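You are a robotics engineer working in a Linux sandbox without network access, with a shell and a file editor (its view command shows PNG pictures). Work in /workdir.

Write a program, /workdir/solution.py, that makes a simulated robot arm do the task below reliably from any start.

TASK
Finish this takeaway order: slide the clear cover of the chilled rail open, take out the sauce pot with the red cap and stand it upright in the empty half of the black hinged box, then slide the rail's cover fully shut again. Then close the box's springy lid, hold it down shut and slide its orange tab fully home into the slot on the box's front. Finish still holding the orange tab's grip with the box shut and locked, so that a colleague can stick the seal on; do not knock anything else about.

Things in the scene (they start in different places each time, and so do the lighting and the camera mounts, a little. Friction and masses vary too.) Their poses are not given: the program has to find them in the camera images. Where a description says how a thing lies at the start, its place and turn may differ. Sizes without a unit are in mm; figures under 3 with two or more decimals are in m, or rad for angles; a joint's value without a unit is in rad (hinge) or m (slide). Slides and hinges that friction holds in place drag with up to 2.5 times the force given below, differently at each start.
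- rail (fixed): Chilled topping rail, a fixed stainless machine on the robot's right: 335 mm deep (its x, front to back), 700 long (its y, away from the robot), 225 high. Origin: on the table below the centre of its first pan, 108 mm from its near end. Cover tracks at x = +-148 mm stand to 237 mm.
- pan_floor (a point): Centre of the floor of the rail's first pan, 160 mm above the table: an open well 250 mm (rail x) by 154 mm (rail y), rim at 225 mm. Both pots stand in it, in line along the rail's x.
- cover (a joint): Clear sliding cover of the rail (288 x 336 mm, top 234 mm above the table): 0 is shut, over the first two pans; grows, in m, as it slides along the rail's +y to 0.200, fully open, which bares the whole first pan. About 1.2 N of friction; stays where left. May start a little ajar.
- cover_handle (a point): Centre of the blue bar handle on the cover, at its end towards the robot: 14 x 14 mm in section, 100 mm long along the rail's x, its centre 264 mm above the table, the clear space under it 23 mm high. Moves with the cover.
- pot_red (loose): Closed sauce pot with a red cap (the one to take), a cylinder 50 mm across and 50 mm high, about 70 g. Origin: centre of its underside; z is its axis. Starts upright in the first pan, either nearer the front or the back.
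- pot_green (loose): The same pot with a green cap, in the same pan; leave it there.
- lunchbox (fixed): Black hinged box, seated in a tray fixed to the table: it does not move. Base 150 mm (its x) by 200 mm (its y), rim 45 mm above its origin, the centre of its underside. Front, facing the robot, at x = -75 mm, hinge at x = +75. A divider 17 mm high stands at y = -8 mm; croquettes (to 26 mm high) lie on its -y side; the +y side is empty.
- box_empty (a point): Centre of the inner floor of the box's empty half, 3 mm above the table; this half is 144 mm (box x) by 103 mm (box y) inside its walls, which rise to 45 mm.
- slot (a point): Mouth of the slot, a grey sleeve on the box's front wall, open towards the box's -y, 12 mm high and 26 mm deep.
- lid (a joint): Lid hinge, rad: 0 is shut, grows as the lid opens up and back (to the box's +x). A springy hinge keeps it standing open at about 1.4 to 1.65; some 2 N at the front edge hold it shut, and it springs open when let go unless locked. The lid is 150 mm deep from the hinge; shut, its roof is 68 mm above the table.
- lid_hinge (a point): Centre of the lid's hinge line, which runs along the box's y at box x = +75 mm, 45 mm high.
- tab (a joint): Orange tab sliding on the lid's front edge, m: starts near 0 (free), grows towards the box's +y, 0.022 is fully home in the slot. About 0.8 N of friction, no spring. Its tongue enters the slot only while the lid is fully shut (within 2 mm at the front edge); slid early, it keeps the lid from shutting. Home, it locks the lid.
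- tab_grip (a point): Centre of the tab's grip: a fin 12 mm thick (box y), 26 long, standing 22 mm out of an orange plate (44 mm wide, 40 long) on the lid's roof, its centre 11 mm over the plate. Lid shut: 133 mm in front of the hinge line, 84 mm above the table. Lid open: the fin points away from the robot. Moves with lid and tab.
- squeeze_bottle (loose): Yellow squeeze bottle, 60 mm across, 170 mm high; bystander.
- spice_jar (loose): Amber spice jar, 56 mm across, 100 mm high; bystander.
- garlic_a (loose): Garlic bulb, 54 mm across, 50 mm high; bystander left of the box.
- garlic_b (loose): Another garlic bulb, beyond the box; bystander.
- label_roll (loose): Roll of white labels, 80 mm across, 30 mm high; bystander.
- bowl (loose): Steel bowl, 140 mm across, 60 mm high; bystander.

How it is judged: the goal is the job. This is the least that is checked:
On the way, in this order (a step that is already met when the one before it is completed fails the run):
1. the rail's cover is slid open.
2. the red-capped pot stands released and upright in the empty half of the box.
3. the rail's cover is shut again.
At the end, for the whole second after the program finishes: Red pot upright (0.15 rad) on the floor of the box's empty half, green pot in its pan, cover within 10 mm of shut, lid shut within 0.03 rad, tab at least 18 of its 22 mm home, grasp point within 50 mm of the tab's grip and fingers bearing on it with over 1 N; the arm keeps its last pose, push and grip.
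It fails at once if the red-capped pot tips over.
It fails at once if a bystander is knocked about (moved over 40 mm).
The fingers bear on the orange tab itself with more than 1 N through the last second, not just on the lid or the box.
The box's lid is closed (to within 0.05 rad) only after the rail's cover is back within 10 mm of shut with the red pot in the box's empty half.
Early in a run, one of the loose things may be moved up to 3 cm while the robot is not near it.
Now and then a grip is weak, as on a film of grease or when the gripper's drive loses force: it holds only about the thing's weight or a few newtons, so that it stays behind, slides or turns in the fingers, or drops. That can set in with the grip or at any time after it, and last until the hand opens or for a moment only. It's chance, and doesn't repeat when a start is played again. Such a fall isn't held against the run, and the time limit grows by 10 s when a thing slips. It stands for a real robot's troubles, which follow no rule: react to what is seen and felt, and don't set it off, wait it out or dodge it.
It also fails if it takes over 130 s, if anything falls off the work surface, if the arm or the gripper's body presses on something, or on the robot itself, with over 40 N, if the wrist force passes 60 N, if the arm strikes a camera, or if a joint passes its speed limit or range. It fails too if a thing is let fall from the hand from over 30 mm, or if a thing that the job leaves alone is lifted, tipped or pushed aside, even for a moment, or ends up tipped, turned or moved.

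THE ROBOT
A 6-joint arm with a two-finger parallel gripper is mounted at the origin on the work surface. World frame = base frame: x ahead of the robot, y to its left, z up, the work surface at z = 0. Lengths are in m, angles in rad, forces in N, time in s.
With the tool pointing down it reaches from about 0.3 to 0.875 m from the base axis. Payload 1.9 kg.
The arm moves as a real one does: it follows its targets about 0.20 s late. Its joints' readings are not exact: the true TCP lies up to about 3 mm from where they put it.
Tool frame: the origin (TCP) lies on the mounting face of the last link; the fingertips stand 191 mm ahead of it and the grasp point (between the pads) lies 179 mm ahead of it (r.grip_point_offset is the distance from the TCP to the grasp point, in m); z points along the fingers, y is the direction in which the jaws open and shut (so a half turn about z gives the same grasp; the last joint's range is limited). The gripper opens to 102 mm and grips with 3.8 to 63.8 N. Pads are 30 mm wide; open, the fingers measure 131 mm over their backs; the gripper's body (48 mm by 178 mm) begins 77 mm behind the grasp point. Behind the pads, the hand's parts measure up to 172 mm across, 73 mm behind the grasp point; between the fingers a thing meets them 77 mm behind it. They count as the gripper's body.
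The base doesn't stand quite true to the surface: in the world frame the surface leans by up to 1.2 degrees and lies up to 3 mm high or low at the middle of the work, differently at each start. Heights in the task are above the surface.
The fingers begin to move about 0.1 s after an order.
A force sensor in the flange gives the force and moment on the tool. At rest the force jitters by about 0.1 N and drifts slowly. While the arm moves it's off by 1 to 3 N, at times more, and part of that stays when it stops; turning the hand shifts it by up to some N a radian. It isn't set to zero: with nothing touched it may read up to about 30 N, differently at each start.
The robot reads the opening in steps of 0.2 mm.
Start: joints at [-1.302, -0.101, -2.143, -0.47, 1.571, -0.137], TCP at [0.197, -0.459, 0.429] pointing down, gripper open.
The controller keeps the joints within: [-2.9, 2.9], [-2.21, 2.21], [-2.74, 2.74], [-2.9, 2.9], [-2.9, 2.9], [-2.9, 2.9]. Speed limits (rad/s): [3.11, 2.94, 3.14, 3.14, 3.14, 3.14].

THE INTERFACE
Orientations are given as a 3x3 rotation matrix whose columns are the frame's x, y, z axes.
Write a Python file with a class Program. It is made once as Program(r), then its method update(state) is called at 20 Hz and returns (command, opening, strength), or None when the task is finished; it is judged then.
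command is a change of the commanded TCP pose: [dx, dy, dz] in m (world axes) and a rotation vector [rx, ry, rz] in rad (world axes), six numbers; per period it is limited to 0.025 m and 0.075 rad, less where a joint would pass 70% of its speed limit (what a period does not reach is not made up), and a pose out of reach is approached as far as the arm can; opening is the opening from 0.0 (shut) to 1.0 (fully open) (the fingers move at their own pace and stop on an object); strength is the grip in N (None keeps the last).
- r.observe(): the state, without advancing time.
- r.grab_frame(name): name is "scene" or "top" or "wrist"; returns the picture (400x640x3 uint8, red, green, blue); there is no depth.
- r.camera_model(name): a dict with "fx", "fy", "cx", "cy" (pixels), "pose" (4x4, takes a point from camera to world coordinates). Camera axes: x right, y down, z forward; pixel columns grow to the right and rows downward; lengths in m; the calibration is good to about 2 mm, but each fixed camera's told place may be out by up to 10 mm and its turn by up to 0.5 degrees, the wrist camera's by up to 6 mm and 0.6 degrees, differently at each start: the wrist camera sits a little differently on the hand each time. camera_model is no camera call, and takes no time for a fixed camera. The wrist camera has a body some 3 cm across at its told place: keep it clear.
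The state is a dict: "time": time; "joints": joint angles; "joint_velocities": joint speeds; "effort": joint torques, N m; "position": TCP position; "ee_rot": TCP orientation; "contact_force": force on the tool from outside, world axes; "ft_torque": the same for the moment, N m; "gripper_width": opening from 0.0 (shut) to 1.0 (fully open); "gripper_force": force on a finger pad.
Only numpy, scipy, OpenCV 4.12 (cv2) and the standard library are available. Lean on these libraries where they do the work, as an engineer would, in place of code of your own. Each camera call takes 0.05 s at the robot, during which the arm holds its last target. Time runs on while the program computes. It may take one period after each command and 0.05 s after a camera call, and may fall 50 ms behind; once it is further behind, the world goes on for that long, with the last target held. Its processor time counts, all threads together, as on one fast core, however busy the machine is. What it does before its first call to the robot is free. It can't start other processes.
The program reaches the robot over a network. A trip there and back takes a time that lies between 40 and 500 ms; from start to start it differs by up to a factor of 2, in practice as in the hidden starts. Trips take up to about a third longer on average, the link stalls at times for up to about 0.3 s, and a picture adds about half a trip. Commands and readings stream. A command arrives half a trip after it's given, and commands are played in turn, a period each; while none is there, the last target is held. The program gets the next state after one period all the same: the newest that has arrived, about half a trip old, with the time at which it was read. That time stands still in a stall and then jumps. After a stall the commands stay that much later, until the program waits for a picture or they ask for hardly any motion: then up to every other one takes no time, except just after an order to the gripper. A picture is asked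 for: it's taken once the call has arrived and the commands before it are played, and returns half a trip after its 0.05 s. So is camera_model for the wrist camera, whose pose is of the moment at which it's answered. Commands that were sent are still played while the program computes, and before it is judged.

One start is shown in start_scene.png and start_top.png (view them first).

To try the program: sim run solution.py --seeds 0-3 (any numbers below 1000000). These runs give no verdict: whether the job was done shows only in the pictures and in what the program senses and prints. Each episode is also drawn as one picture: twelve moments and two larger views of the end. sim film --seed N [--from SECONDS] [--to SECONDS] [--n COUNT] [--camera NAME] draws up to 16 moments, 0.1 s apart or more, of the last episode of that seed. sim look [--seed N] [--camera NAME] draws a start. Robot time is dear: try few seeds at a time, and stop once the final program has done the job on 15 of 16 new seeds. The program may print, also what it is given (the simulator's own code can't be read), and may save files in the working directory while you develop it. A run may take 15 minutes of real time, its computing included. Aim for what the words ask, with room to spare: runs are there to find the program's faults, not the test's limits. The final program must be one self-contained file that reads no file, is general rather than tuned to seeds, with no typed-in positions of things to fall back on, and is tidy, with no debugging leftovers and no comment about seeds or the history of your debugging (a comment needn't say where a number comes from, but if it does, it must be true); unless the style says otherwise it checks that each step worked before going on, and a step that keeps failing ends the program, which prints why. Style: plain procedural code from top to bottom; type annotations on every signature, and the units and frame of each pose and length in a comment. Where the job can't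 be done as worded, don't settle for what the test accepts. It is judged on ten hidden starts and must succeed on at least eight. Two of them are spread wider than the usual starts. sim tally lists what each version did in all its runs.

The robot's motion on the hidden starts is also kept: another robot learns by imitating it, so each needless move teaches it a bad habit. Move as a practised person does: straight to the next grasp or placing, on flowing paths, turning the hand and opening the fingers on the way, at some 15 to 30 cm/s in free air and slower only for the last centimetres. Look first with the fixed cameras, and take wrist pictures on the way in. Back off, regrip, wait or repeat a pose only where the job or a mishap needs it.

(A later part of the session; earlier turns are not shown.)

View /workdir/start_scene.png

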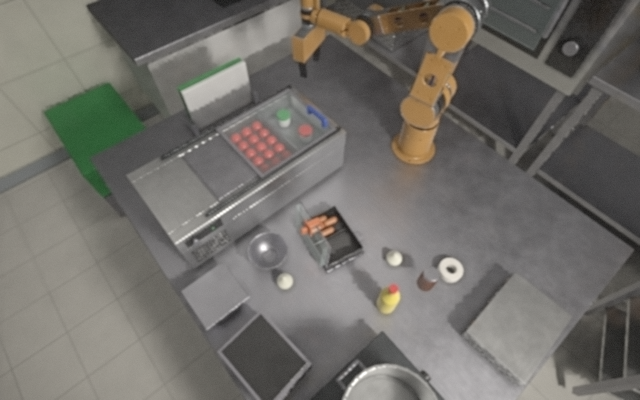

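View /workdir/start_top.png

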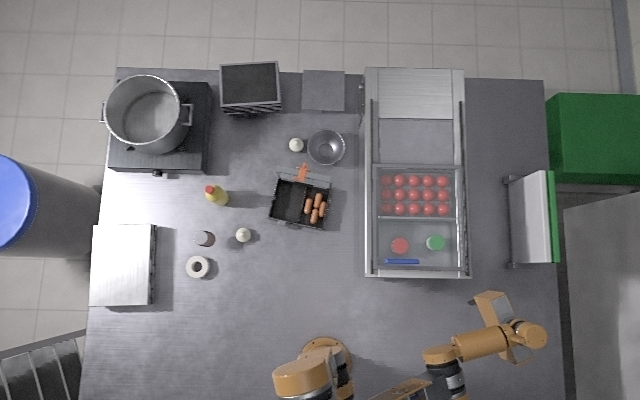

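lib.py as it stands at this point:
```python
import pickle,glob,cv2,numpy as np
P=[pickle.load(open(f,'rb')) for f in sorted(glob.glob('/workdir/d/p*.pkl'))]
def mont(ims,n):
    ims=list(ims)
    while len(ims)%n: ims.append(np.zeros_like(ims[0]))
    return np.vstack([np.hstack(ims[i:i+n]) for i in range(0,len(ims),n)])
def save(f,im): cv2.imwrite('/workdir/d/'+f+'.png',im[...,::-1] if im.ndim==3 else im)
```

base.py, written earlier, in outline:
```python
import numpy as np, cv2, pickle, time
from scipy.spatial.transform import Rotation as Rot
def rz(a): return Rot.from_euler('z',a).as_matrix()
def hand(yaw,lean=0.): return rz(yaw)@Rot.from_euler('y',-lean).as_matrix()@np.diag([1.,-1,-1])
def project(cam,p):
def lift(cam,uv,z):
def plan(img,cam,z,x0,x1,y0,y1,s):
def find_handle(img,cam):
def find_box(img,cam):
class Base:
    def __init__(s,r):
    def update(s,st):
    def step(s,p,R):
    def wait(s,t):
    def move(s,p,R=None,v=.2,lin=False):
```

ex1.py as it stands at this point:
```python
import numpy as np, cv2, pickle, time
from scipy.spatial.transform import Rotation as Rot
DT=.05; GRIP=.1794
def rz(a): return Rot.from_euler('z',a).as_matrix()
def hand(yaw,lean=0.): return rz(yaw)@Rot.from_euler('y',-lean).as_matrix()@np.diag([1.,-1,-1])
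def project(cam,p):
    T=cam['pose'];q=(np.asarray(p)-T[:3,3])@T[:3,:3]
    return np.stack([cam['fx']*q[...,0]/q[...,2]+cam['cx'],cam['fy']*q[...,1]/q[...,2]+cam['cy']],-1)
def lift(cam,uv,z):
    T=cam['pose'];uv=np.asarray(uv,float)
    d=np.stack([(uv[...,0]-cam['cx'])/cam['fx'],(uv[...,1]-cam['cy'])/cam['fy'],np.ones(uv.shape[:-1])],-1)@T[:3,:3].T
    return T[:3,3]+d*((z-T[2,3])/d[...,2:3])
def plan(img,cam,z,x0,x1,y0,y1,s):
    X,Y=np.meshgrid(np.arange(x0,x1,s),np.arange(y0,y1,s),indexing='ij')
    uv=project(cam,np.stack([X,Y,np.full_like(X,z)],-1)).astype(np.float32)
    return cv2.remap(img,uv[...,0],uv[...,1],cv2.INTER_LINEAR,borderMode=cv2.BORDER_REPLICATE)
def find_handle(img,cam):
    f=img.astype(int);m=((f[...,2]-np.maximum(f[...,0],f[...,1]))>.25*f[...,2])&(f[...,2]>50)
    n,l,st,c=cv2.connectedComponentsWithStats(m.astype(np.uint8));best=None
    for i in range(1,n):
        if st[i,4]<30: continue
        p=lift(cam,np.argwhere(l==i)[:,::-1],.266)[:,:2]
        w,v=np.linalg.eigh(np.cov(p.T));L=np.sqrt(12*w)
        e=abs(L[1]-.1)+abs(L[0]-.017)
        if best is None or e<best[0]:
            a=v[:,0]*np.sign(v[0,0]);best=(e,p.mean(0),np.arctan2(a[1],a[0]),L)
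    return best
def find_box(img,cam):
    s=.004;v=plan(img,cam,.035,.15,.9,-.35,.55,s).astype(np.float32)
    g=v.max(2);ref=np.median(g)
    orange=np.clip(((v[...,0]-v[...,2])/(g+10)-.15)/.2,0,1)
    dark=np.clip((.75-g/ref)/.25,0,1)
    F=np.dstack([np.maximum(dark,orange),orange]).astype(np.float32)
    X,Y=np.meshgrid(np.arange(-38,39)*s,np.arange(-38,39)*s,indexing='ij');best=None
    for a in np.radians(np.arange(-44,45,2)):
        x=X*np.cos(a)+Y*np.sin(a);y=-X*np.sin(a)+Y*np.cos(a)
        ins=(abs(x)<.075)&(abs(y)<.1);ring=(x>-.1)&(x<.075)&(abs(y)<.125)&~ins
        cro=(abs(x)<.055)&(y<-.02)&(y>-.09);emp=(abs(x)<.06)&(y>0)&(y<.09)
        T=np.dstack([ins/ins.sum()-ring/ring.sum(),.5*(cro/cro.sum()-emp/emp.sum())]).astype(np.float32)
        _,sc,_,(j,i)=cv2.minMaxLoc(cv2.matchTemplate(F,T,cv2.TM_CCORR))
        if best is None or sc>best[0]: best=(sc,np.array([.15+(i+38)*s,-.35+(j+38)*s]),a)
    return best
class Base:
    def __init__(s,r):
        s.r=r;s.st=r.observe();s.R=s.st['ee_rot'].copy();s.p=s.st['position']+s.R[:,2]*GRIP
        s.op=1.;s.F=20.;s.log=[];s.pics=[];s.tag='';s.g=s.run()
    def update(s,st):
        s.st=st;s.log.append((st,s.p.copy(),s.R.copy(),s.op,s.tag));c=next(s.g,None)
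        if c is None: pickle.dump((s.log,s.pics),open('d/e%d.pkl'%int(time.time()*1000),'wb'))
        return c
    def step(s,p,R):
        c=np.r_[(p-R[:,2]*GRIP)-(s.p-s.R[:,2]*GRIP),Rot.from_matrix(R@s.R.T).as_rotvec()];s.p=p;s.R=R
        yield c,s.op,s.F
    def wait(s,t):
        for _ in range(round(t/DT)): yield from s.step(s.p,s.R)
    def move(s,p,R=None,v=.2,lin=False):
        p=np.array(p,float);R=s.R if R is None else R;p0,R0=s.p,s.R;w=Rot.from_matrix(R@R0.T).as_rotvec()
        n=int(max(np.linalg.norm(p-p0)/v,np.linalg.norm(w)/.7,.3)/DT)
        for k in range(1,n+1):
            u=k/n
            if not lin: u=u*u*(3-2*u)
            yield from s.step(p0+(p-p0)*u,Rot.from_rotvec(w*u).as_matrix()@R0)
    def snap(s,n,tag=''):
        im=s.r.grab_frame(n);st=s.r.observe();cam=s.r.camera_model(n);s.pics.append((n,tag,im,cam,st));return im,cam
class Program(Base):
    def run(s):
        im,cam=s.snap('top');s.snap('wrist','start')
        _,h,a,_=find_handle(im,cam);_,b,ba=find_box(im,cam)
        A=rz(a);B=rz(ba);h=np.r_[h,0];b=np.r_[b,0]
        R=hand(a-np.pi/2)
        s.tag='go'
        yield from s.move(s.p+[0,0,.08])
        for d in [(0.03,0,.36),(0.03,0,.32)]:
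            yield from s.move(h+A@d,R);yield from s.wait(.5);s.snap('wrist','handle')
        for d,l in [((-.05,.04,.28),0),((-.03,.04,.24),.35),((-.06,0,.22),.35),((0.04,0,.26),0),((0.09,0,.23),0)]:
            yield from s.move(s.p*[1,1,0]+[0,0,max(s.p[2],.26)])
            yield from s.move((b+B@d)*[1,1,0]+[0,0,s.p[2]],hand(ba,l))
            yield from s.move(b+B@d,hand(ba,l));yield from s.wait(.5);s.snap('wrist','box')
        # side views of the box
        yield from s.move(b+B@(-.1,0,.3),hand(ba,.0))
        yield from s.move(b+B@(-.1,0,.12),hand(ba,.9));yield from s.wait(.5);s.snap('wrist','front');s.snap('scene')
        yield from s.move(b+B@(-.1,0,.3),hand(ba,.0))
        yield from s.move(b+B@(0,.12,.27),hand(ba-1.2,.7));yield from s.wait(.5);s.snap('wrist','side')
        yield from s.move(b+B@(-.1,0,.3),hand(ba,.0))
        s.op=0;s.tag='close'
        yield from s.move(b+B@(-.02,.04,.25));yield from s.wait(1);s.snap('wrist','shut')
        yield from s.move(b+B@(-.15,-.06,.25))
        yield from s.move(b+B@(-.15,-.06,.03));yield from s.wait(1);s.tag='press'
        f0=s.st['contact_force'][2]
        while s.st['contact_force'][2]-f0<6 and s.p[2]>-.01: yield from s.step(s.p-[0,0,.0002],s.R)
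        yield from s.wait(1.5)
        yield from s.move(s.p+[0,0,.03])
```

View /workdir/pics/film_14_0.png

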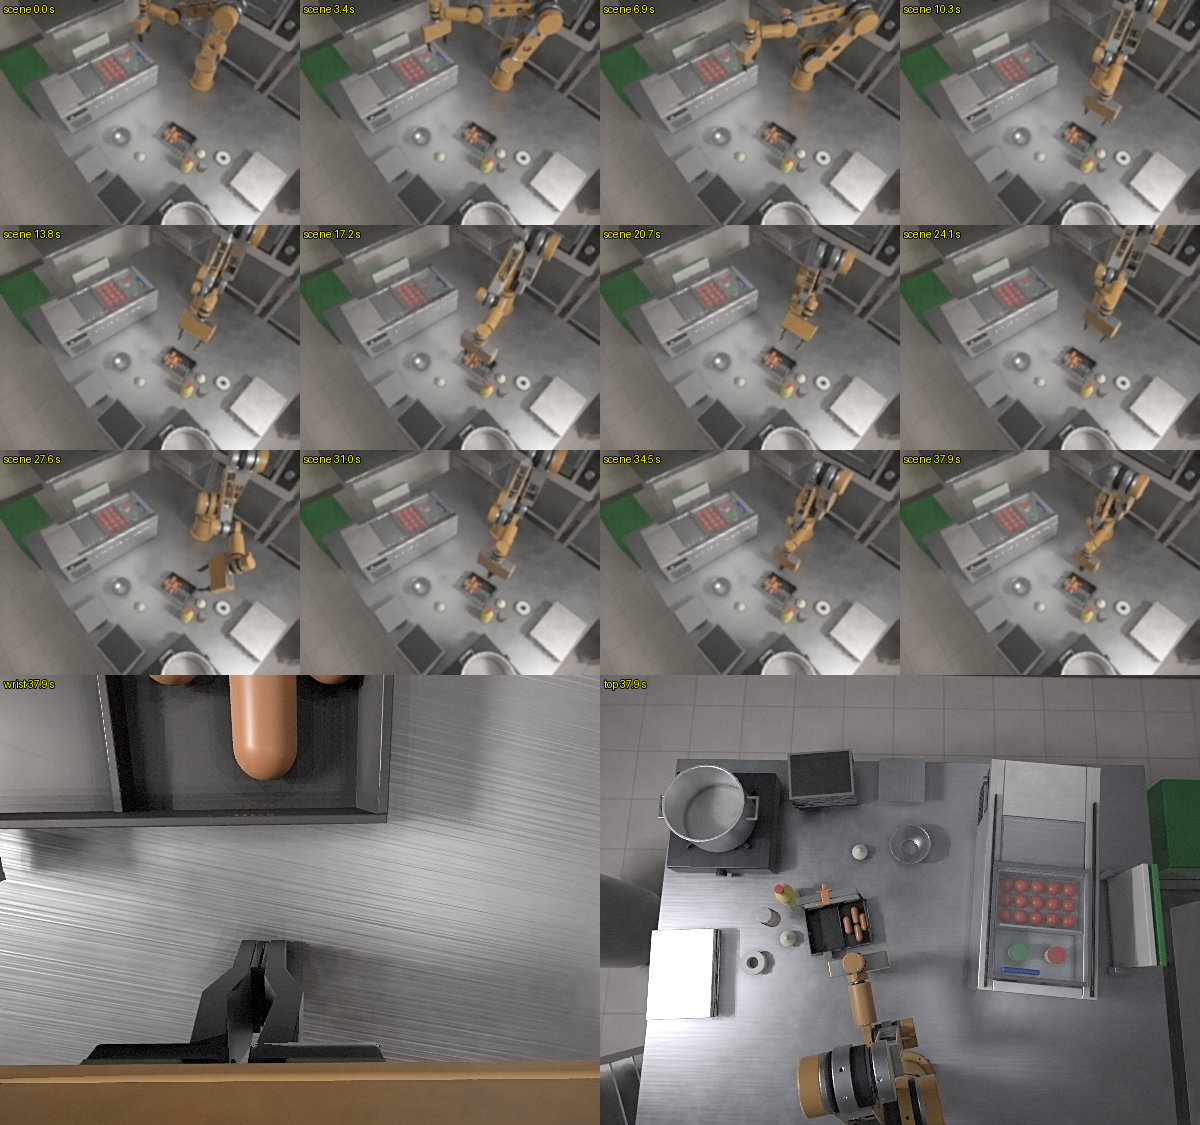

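```bash
cd /workdir; python3 - <<'E'
s=open('ex1.py').read()
s=s.replace("yield from s.wait(1);s.tag='press'","yield from s.move(s.p-[0,0,.01]);yield from s.wait(1);s.tag='press';pickle.dump((s.log,s.pics),open('d/e_pre.pkl','wb'))")
s=s.replace("f0<6","f0<3").replace(".0002]",".00004]")
open('ex1.py','w').write(s)
E
sim run ex1.py --seeds 0-0; python3 -c "
from lib import *;from base import *
np.set_printoptions(precision=4,suppress=True,linewidth=170)
log,pics=pickle.load(open(sorted(glob.glob('d/e1*'))[-1],'rb'))
save('a',mont([p[2] for p in pics if p[0]=='wrist'],3))
L=[l for l in log if l[4]=='press']
i=max(range(len(L)),key=lambda i:L[i][0]['contact_force'][2])
for st,p,R,op,t in L[:2]+L[i-60:i+30:2]: print(round(st['time'],2),p*1e3,(st['position']+st['ee_rot'][:,2]*GRIP-p)*1e3,st['contact_force'])
for st,p,R,op,t in [l for l in log if l[4]=='close'][:40:2]: print(round(st['time'],2),st['gripper_width'],st['gripper_force'])
for st,p,R,op,t in log[:120:3]: print(round(st['time'],2),p*1e3,(st['position']+st['ee_rot'][:,2]*GRIP-p)*1e3,st['contact_force'])
"
```

View /workdir/d/a.png

```text
seed 0: ran (42.05 s, 0.13 s of it while the program computed)
  peaks (forces smoothed over 0.04 s; joint_speed as a share of its limit): {'wrist_N': 23.27, 'joint_speed': 0.7}
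seed 0 drawn, picture: /workdir/pics/film_15_0.png
1 run
33.85 [351.7526 144.1244  19.96  ] [10.8755  4.2127 -0.1267] [-9.8871 -1.4452 -8.8567]
33.9 [351.7526 144.1244  19.92  ] [10.8477  4.2003 -0.1474] [-9.6893 -1.4842 -8.7053]
36.48 [351.7526 144.1244  17.84  ] [10.7798  4.1704 -0.0038] [-9.7836 -1.5205 -8.6482]
36.58 [351.7526 144.1244  17.76  ] [10.782   4.1704  0.0041] [-9.9255 -1.3039 -8.6344]
36.65 [351.7526 144.1244  17.68  ] [10.7808  4.171   0.0239] [-9.98   -1.3674 -8.7385]
36.79 [351.7526 144.1244  17.6   ] [10.7823  4.1715 -0.0094] [-9.8582 -1.2122 -8.517 ]
36.88 [351.7526 144.1244  17.52  ] [10.7791  4.1689 -0.0045] [-9.7993 -1.0867 -8.5335]
37.0 [351.7526 144.1244  17.44  ] [10.7833  4.1711 -0.0153] [-9.6459 -1.1834 -8.3691]
37.04 [351.7526 144.1244  17.36  ] [10.7823  4.1728  0.0313] [-9.7049 -1.4296 -8.7716]
37.2 [351.7526 144.1244  17.28  ] [10.7814  4.1701 -0.0152] [-9.6525 -1.7323 -8.547 ]
37.31 [351.7526 144.1244  17.2   ] [10.7789  4.1696 -0.0244] [-9.5828 -1.6346 -8.4186]
37.4 [351.7526 144.1244  17.12  ] [10.7827  4.1688 -0.0162] [-9.5478 -1.5293 -8.4177]
37.47 [351.7526 144.1244  17.04  ] [10.7818  4.1707  0.011 ] [-9.5478 -1.3027 -8.3733]
37.61 [351.7526 144.1244  16.96  ] [10.7833  4.1691 -0.0219] [-9.7684 -1.8571 -8.5452]
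37.71 [351.7526 144.1244  16.88  ] [10.7807  4.1692 -0.0237] [-9.7232 -1.6279 -8.4585]
37.8 [351.7526 144.1244  16.8   ] [10.7803  4.1717 -0.0171] [-9.8093 -1.6183 -8.5128]
37.89 [351.7526 144.1244  16.72  ] [10.7804  4.1699 -0.0093] [-9.5274 -1.6671 -8.2285]
37.98 [351.7526 144.1244  16.64  ] [10.7839  4.1696  0.0052] [-9.7253 -1.8051 -8.3815]
38.09 [351.7526 144.1244  16.56  ] [10.7858  4.1462 -0.0101] [-9.7258 -1.5628 -8.4886]
38.17 [351.7526 144.1244  16.48  ] [10.7863  4.1459  0.0096] [-9.6992 -1.8239 -8.5084]
38.3 [351.7526 144.1244  16.4   ] [10.7886  4.1463 -0.0155] [-9.3427 -1.6699 -8.7653]
38.38 [351.7526 144.1244  16.32  ] [10.7867  4.1453  0.0036] [-9.4128 -1.9316 -8.6814]
38.5 [351.7526 144.1244  16.24  ] [10.7871  4.1456 -0.0167] [-9.3501 -1.7262 -8.4834]
38.58 [351.7526 144.1244  16.16  ] [10.7966  4.1474  0.0064] [-9.6531 -1.6623 -8.131 ]
38.69 [351.7526 144.1244  16.08  ] [10.8081  4.1541  0.038 ] [-10.8203  -1.9285  -6.583 ]
38.81 [351.7526 144.1244  16.04  ] [10.8225  4.156   0.0392] [-13.1514  -2.487   -3.2822]
38.88 [351.7526 144.1244  16.04  ] [10.8309  4.1564  0.0203] [-14.5899  -2.8859  -1.2063]
38.98 [351.7526 144.1244  16.04  ] [10.842   4.1591 -0.0069] [-17.068   -3.4596   2.3573]
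39.1 [351.7526 144.1244  16.04  ] [10.853   4.1625 -0.0338] [-20.5687  -4.2397   6.5034]
39.18 [351.7526 144.1244  16.04  ] [10.8608  4.1641 -0.0453] [-22.3268  -4.8238   8.5056]
39.29 [351.7526 144.1244  16.04  ] [10.8656  4.1651 -0.0496] [-23.2282  -5.0654   9.202 ]
39.4 [351.7526 144.1244  16.04  ] [10.8635  4.1651 -0.0521] [-23.3873  -5.1453   9.561 ]
39.48 [351.7526 144.1244  16.04  ] [10.8632  4.1658 -0.053 ] [-23.4136  -4.8771   9.7345]
39.54 [351.7526 144.1244  16.04  ] [10.8615  4.1653 -0.0528] [-23.5733  -5.2906   9.7082]
39.69 [351.7526 144.1244  16.04  ] [10.8583  4.1641 -0.0488] [-22.5895  -4.8851   8.5881]
39.77 [351.7526 144.1244  16.04  ] [10.86    4.1646 -0.0476] [-22.667   -4.6825   8.9891]
39.87 [351.7526 144.1244  16.04  ] [10.8576  4.1645 -0.0493] [-22.7737  -4.8595   8.7417]
40.0 [351.7526 144.1244  16.04  ] [10.8613  4.166  -0.0469] [-22.5682  -4.7226   8.8325]
40.09 [351.7526 144.1244  16.04  ] [10.8613  4.1648 -0.0477] [-22.6684  -4.6389   8.5296]
40.21 [351.7526 144.1244  16.04  ] [10.8586  4.1653 -0.0489] [-22.6622  -4.7675   8.6461]
40.3 [351.7526 144.1244  19.16  ] [10.8594  4.1638 -3.1687] [-22.715   -4.7205   8.7702]
40.38 [351.7526 144.1244  35.48  ] [ 10.858    4.1648 -19.4888] [-22.6536  -4.8613   8.656 ]
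40.47 [351.7526 144.1244  46.04  ] [ 10.8571   4.1654 -30.0492] [-22.4962  -4.5223   8.6931]
28.42 0.9999215378579835 0.0
28.42 0.9999215378579835 0.0
28.69 0.9999215378579835 0.0
28.79 0.9999215378579835 0.0
28.85 0.9999215378579835 0.0
28.96 0.9999215378579835 0.0
29.07 0.8812867791290702 0.0
29.19 0.5380933699489996 0.0
29.28 0.2690466849744998 0.0
29.39 0.03601412318556297 0.0
29.49 0.004236955668889761 0.0
29.55 0.004236955668889761 0.0
29.65 0.004236955668889761 0.0
29.73 0.004236955668889761 0.0
29.88 0.004236955668889761 0.0
30.75 0.004236955668889761 0.0
30.86 0.004236955668889761 0.0
30.89 0.004236955668889761 0.0
31.02 0.004236955668889761 0.0
31.14 0.004236955668889761 0.0
0.0 [ 197.262  -458.9235  249.3856] [0. 0. 0.] [ 2.9867  5.3598 -8.9533]
1.27 [ 197.262  -458.9235  280.8725] [ -0.0002   0.0018 -31.4909] [ 3.2123  5.4897 -9.2459]
1.41 [ 197.262  -458.9235  324.9541] [  0.0008   0.0035 -75.5726] [ 3.3655  5.4421 -8.9189]
1.55 [ 201.1621 -455.6618  330.0398] [ -4.153   -2.3548 -78.2484] [  2.7591   5.8104 -10.8684]
1.7 [ 219.3874 -440.4195  333.097 ] [-22.1549 -18.3866 -52.983 ] [  2.7218   5.3509 -10.0311]
1.88 [ 248.143  -416.3706  337.9205] [-50.1095 -44.3879 -16.5958] [ 2.6536  5.2656 -8.057 ]
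2.03 [ 282.5686 -387.5797  343.6951] [-79.3875 -66.8641 -15.1053] [ 2.9347  5.4428 -9.1605]
2.17 [ 317.8042 -358.1113  349.6057] [-101.3713  -85.3978  -17.8229] [ 1.9609  4.7656 -9.2766]
2.32 [ 348.9898 -332.0301  354.8368] [-108.664   -92.0896  -18.1361] [ 3.2555  5.5271 -8.3399]
2.45 [ 371.2652 -313.4007  358.5733] [-102.379   -87.1018  -17.0271] [ 4.3956  5.4334 -9.3245]
2.61 [ 379.7704 -306.2876  360.    ] [-74.5262 -63.5742 -12.9137] [ 5.8932  4.043  -9.4021]
2.77 [ 379.7704 -306.2876  360.    ] [-39.1614 -33.7137  -6.3803] [  7.4002   4.6196 -10.181 ]
2.89 [ 379.7704 -306.2876  360.    ] [-19.6926 -16.9906  -3.087 ] [ 7.5934  3.1911 -8.6981]
3.05 [ 379.7704 -306.2876  360.    ] [-4.542  -3.6759 -0.9574] [ 8.561   3.3229 -9.1078]
3.98 [ 379.7704 -306.2876  345.92  ] [-0.0265 -0.4641 14.6422] [ 7.4638  3.0807 -9.2784]
4.11 [ 379.7704 -306.2876  320.    ] [-0.0121 -0.4533 40.5659] [ 7.2985  3.3876 -9.3224]
4.27 [ 379.7704 -306.2876  320.    ] [ 0.3823 -0.8632 39.3682] [ 7.8492  2.8539 -8.0675]
4.38 [ 379.7704 -306.2876  320.    ] [ 0.6851 -1.1675 27.0546] [ 7.5012  3.9123 -8.1623]
4.56 [ 379.7704 -306.2876  320.    ] [-0.3905 -0.0194  4.0838] [  8.1151   3.8975 -10.2586]
5.39 [ 379.7704 -306.2876  320.    ] [ 0.0165 -0.453   0.6286] [ 7.4446  3.1731 -8.9517]
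5.54 [ 379.7704 -306.2876  320.    ] [ 0.0104 -0.4447  0.5995] [ 7.6345  2.9274 -9.2443]
5.68 [ 380.1634 -301.7248  320.    ] [-0.3856 -5.0061  0.5842] [ 7.6659  3.0944 -8.8186]
5.84 [ 381.2851 -288.7002  320.    ] [ -1.5088 -18.0296   0.578 ] [ 7.8391  2.9436 -8.9448]
5.97 [ 383.0498 -268.2093  320.    ] [ -3.2315 -37.971    0.1279] [ 7.7282  2.8314 -8.607 ]
6.11 [ 385.3719 -241.2475  320.    ] [ -5.0134 -60.8137  -0.0003] [ 7.6054  3.1088 -8.9213]
6.3 [ 388.1655 -208.8104  320.    ] [ -6.5249 -77.8684   0.501 ] [ 6.3373  2.6844 -9.0311]
6.44 [ 391.3449 -171.8935  320.    ] [ -7.9614 -95.6013   0.7075] [ 6.2019  3.8967 -9.7691]
6.59 [ 394.8244 -131.4923  320.    ] [  -9.0509 -110.5016    0.9207] [ 5.4525  3.5653 -9.6164]
6.74 [398.5182 -88.6024 320.    ] [  -9.8757 -121.9747    1.0213] [ 4.1472  4.5687 -8.6009]
6.89 [402.3406 -44.2191 320.    ] [ -10.373  -130.1405    1.2306] [ 3.2394  4.5663 -7.6501]
7.03 [406.2059   0.6619 320.    ] [ -11.0296 -139.7661    1.3653] [ 2.2359  4.5763 -9.2129]
7.2 [410.0284  45.0451 320.    ] [ -10.4074 -134.7591    1.4994] [ 0.0191  5.7486 -8.8886]
7.31 [413.7222  87.935  320.    ] [ -11.5261 -147.4027    1.5493] [-0.514   5.8071 -9.1183]
7.47 [417.2017 128.3362 320.    ] [ -11.5134 -141.1201    1.0413] [-2.753   5.5257 -9.0091]
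7.64 [420.3811 165.2531 320.    ] [ -11.1596 -129.2678    0.5156] [-4.1715  4.0666 -9.3859]
7.8 [423.1747 197.6902 320.    ] [ -10.2248 -116.5072    0.5089] [-5.3588  4.1189 -8.9581]
7.92 [425.4967 224.652  320.    ] [  -9.8288 -109.5063    0.4553] [-6.941   3.7505 -8.4374]
8.08 [427.2615 245.1429 320.    ] [ -8.4558 -90.1591   0.3509] [-7.5293  2.5759 -8.8154]
8.24 [428.3832 258.1676 320.    ] [ -6.8441 -67.9994   0.205 ] [-8.3789  1.0787 -8.7964]
8.39 [428.7762 262.7303 320.    ] [ -5.0918 -44.5912   0.044 ] [-9.152  -0.0517 -8.5626]
```

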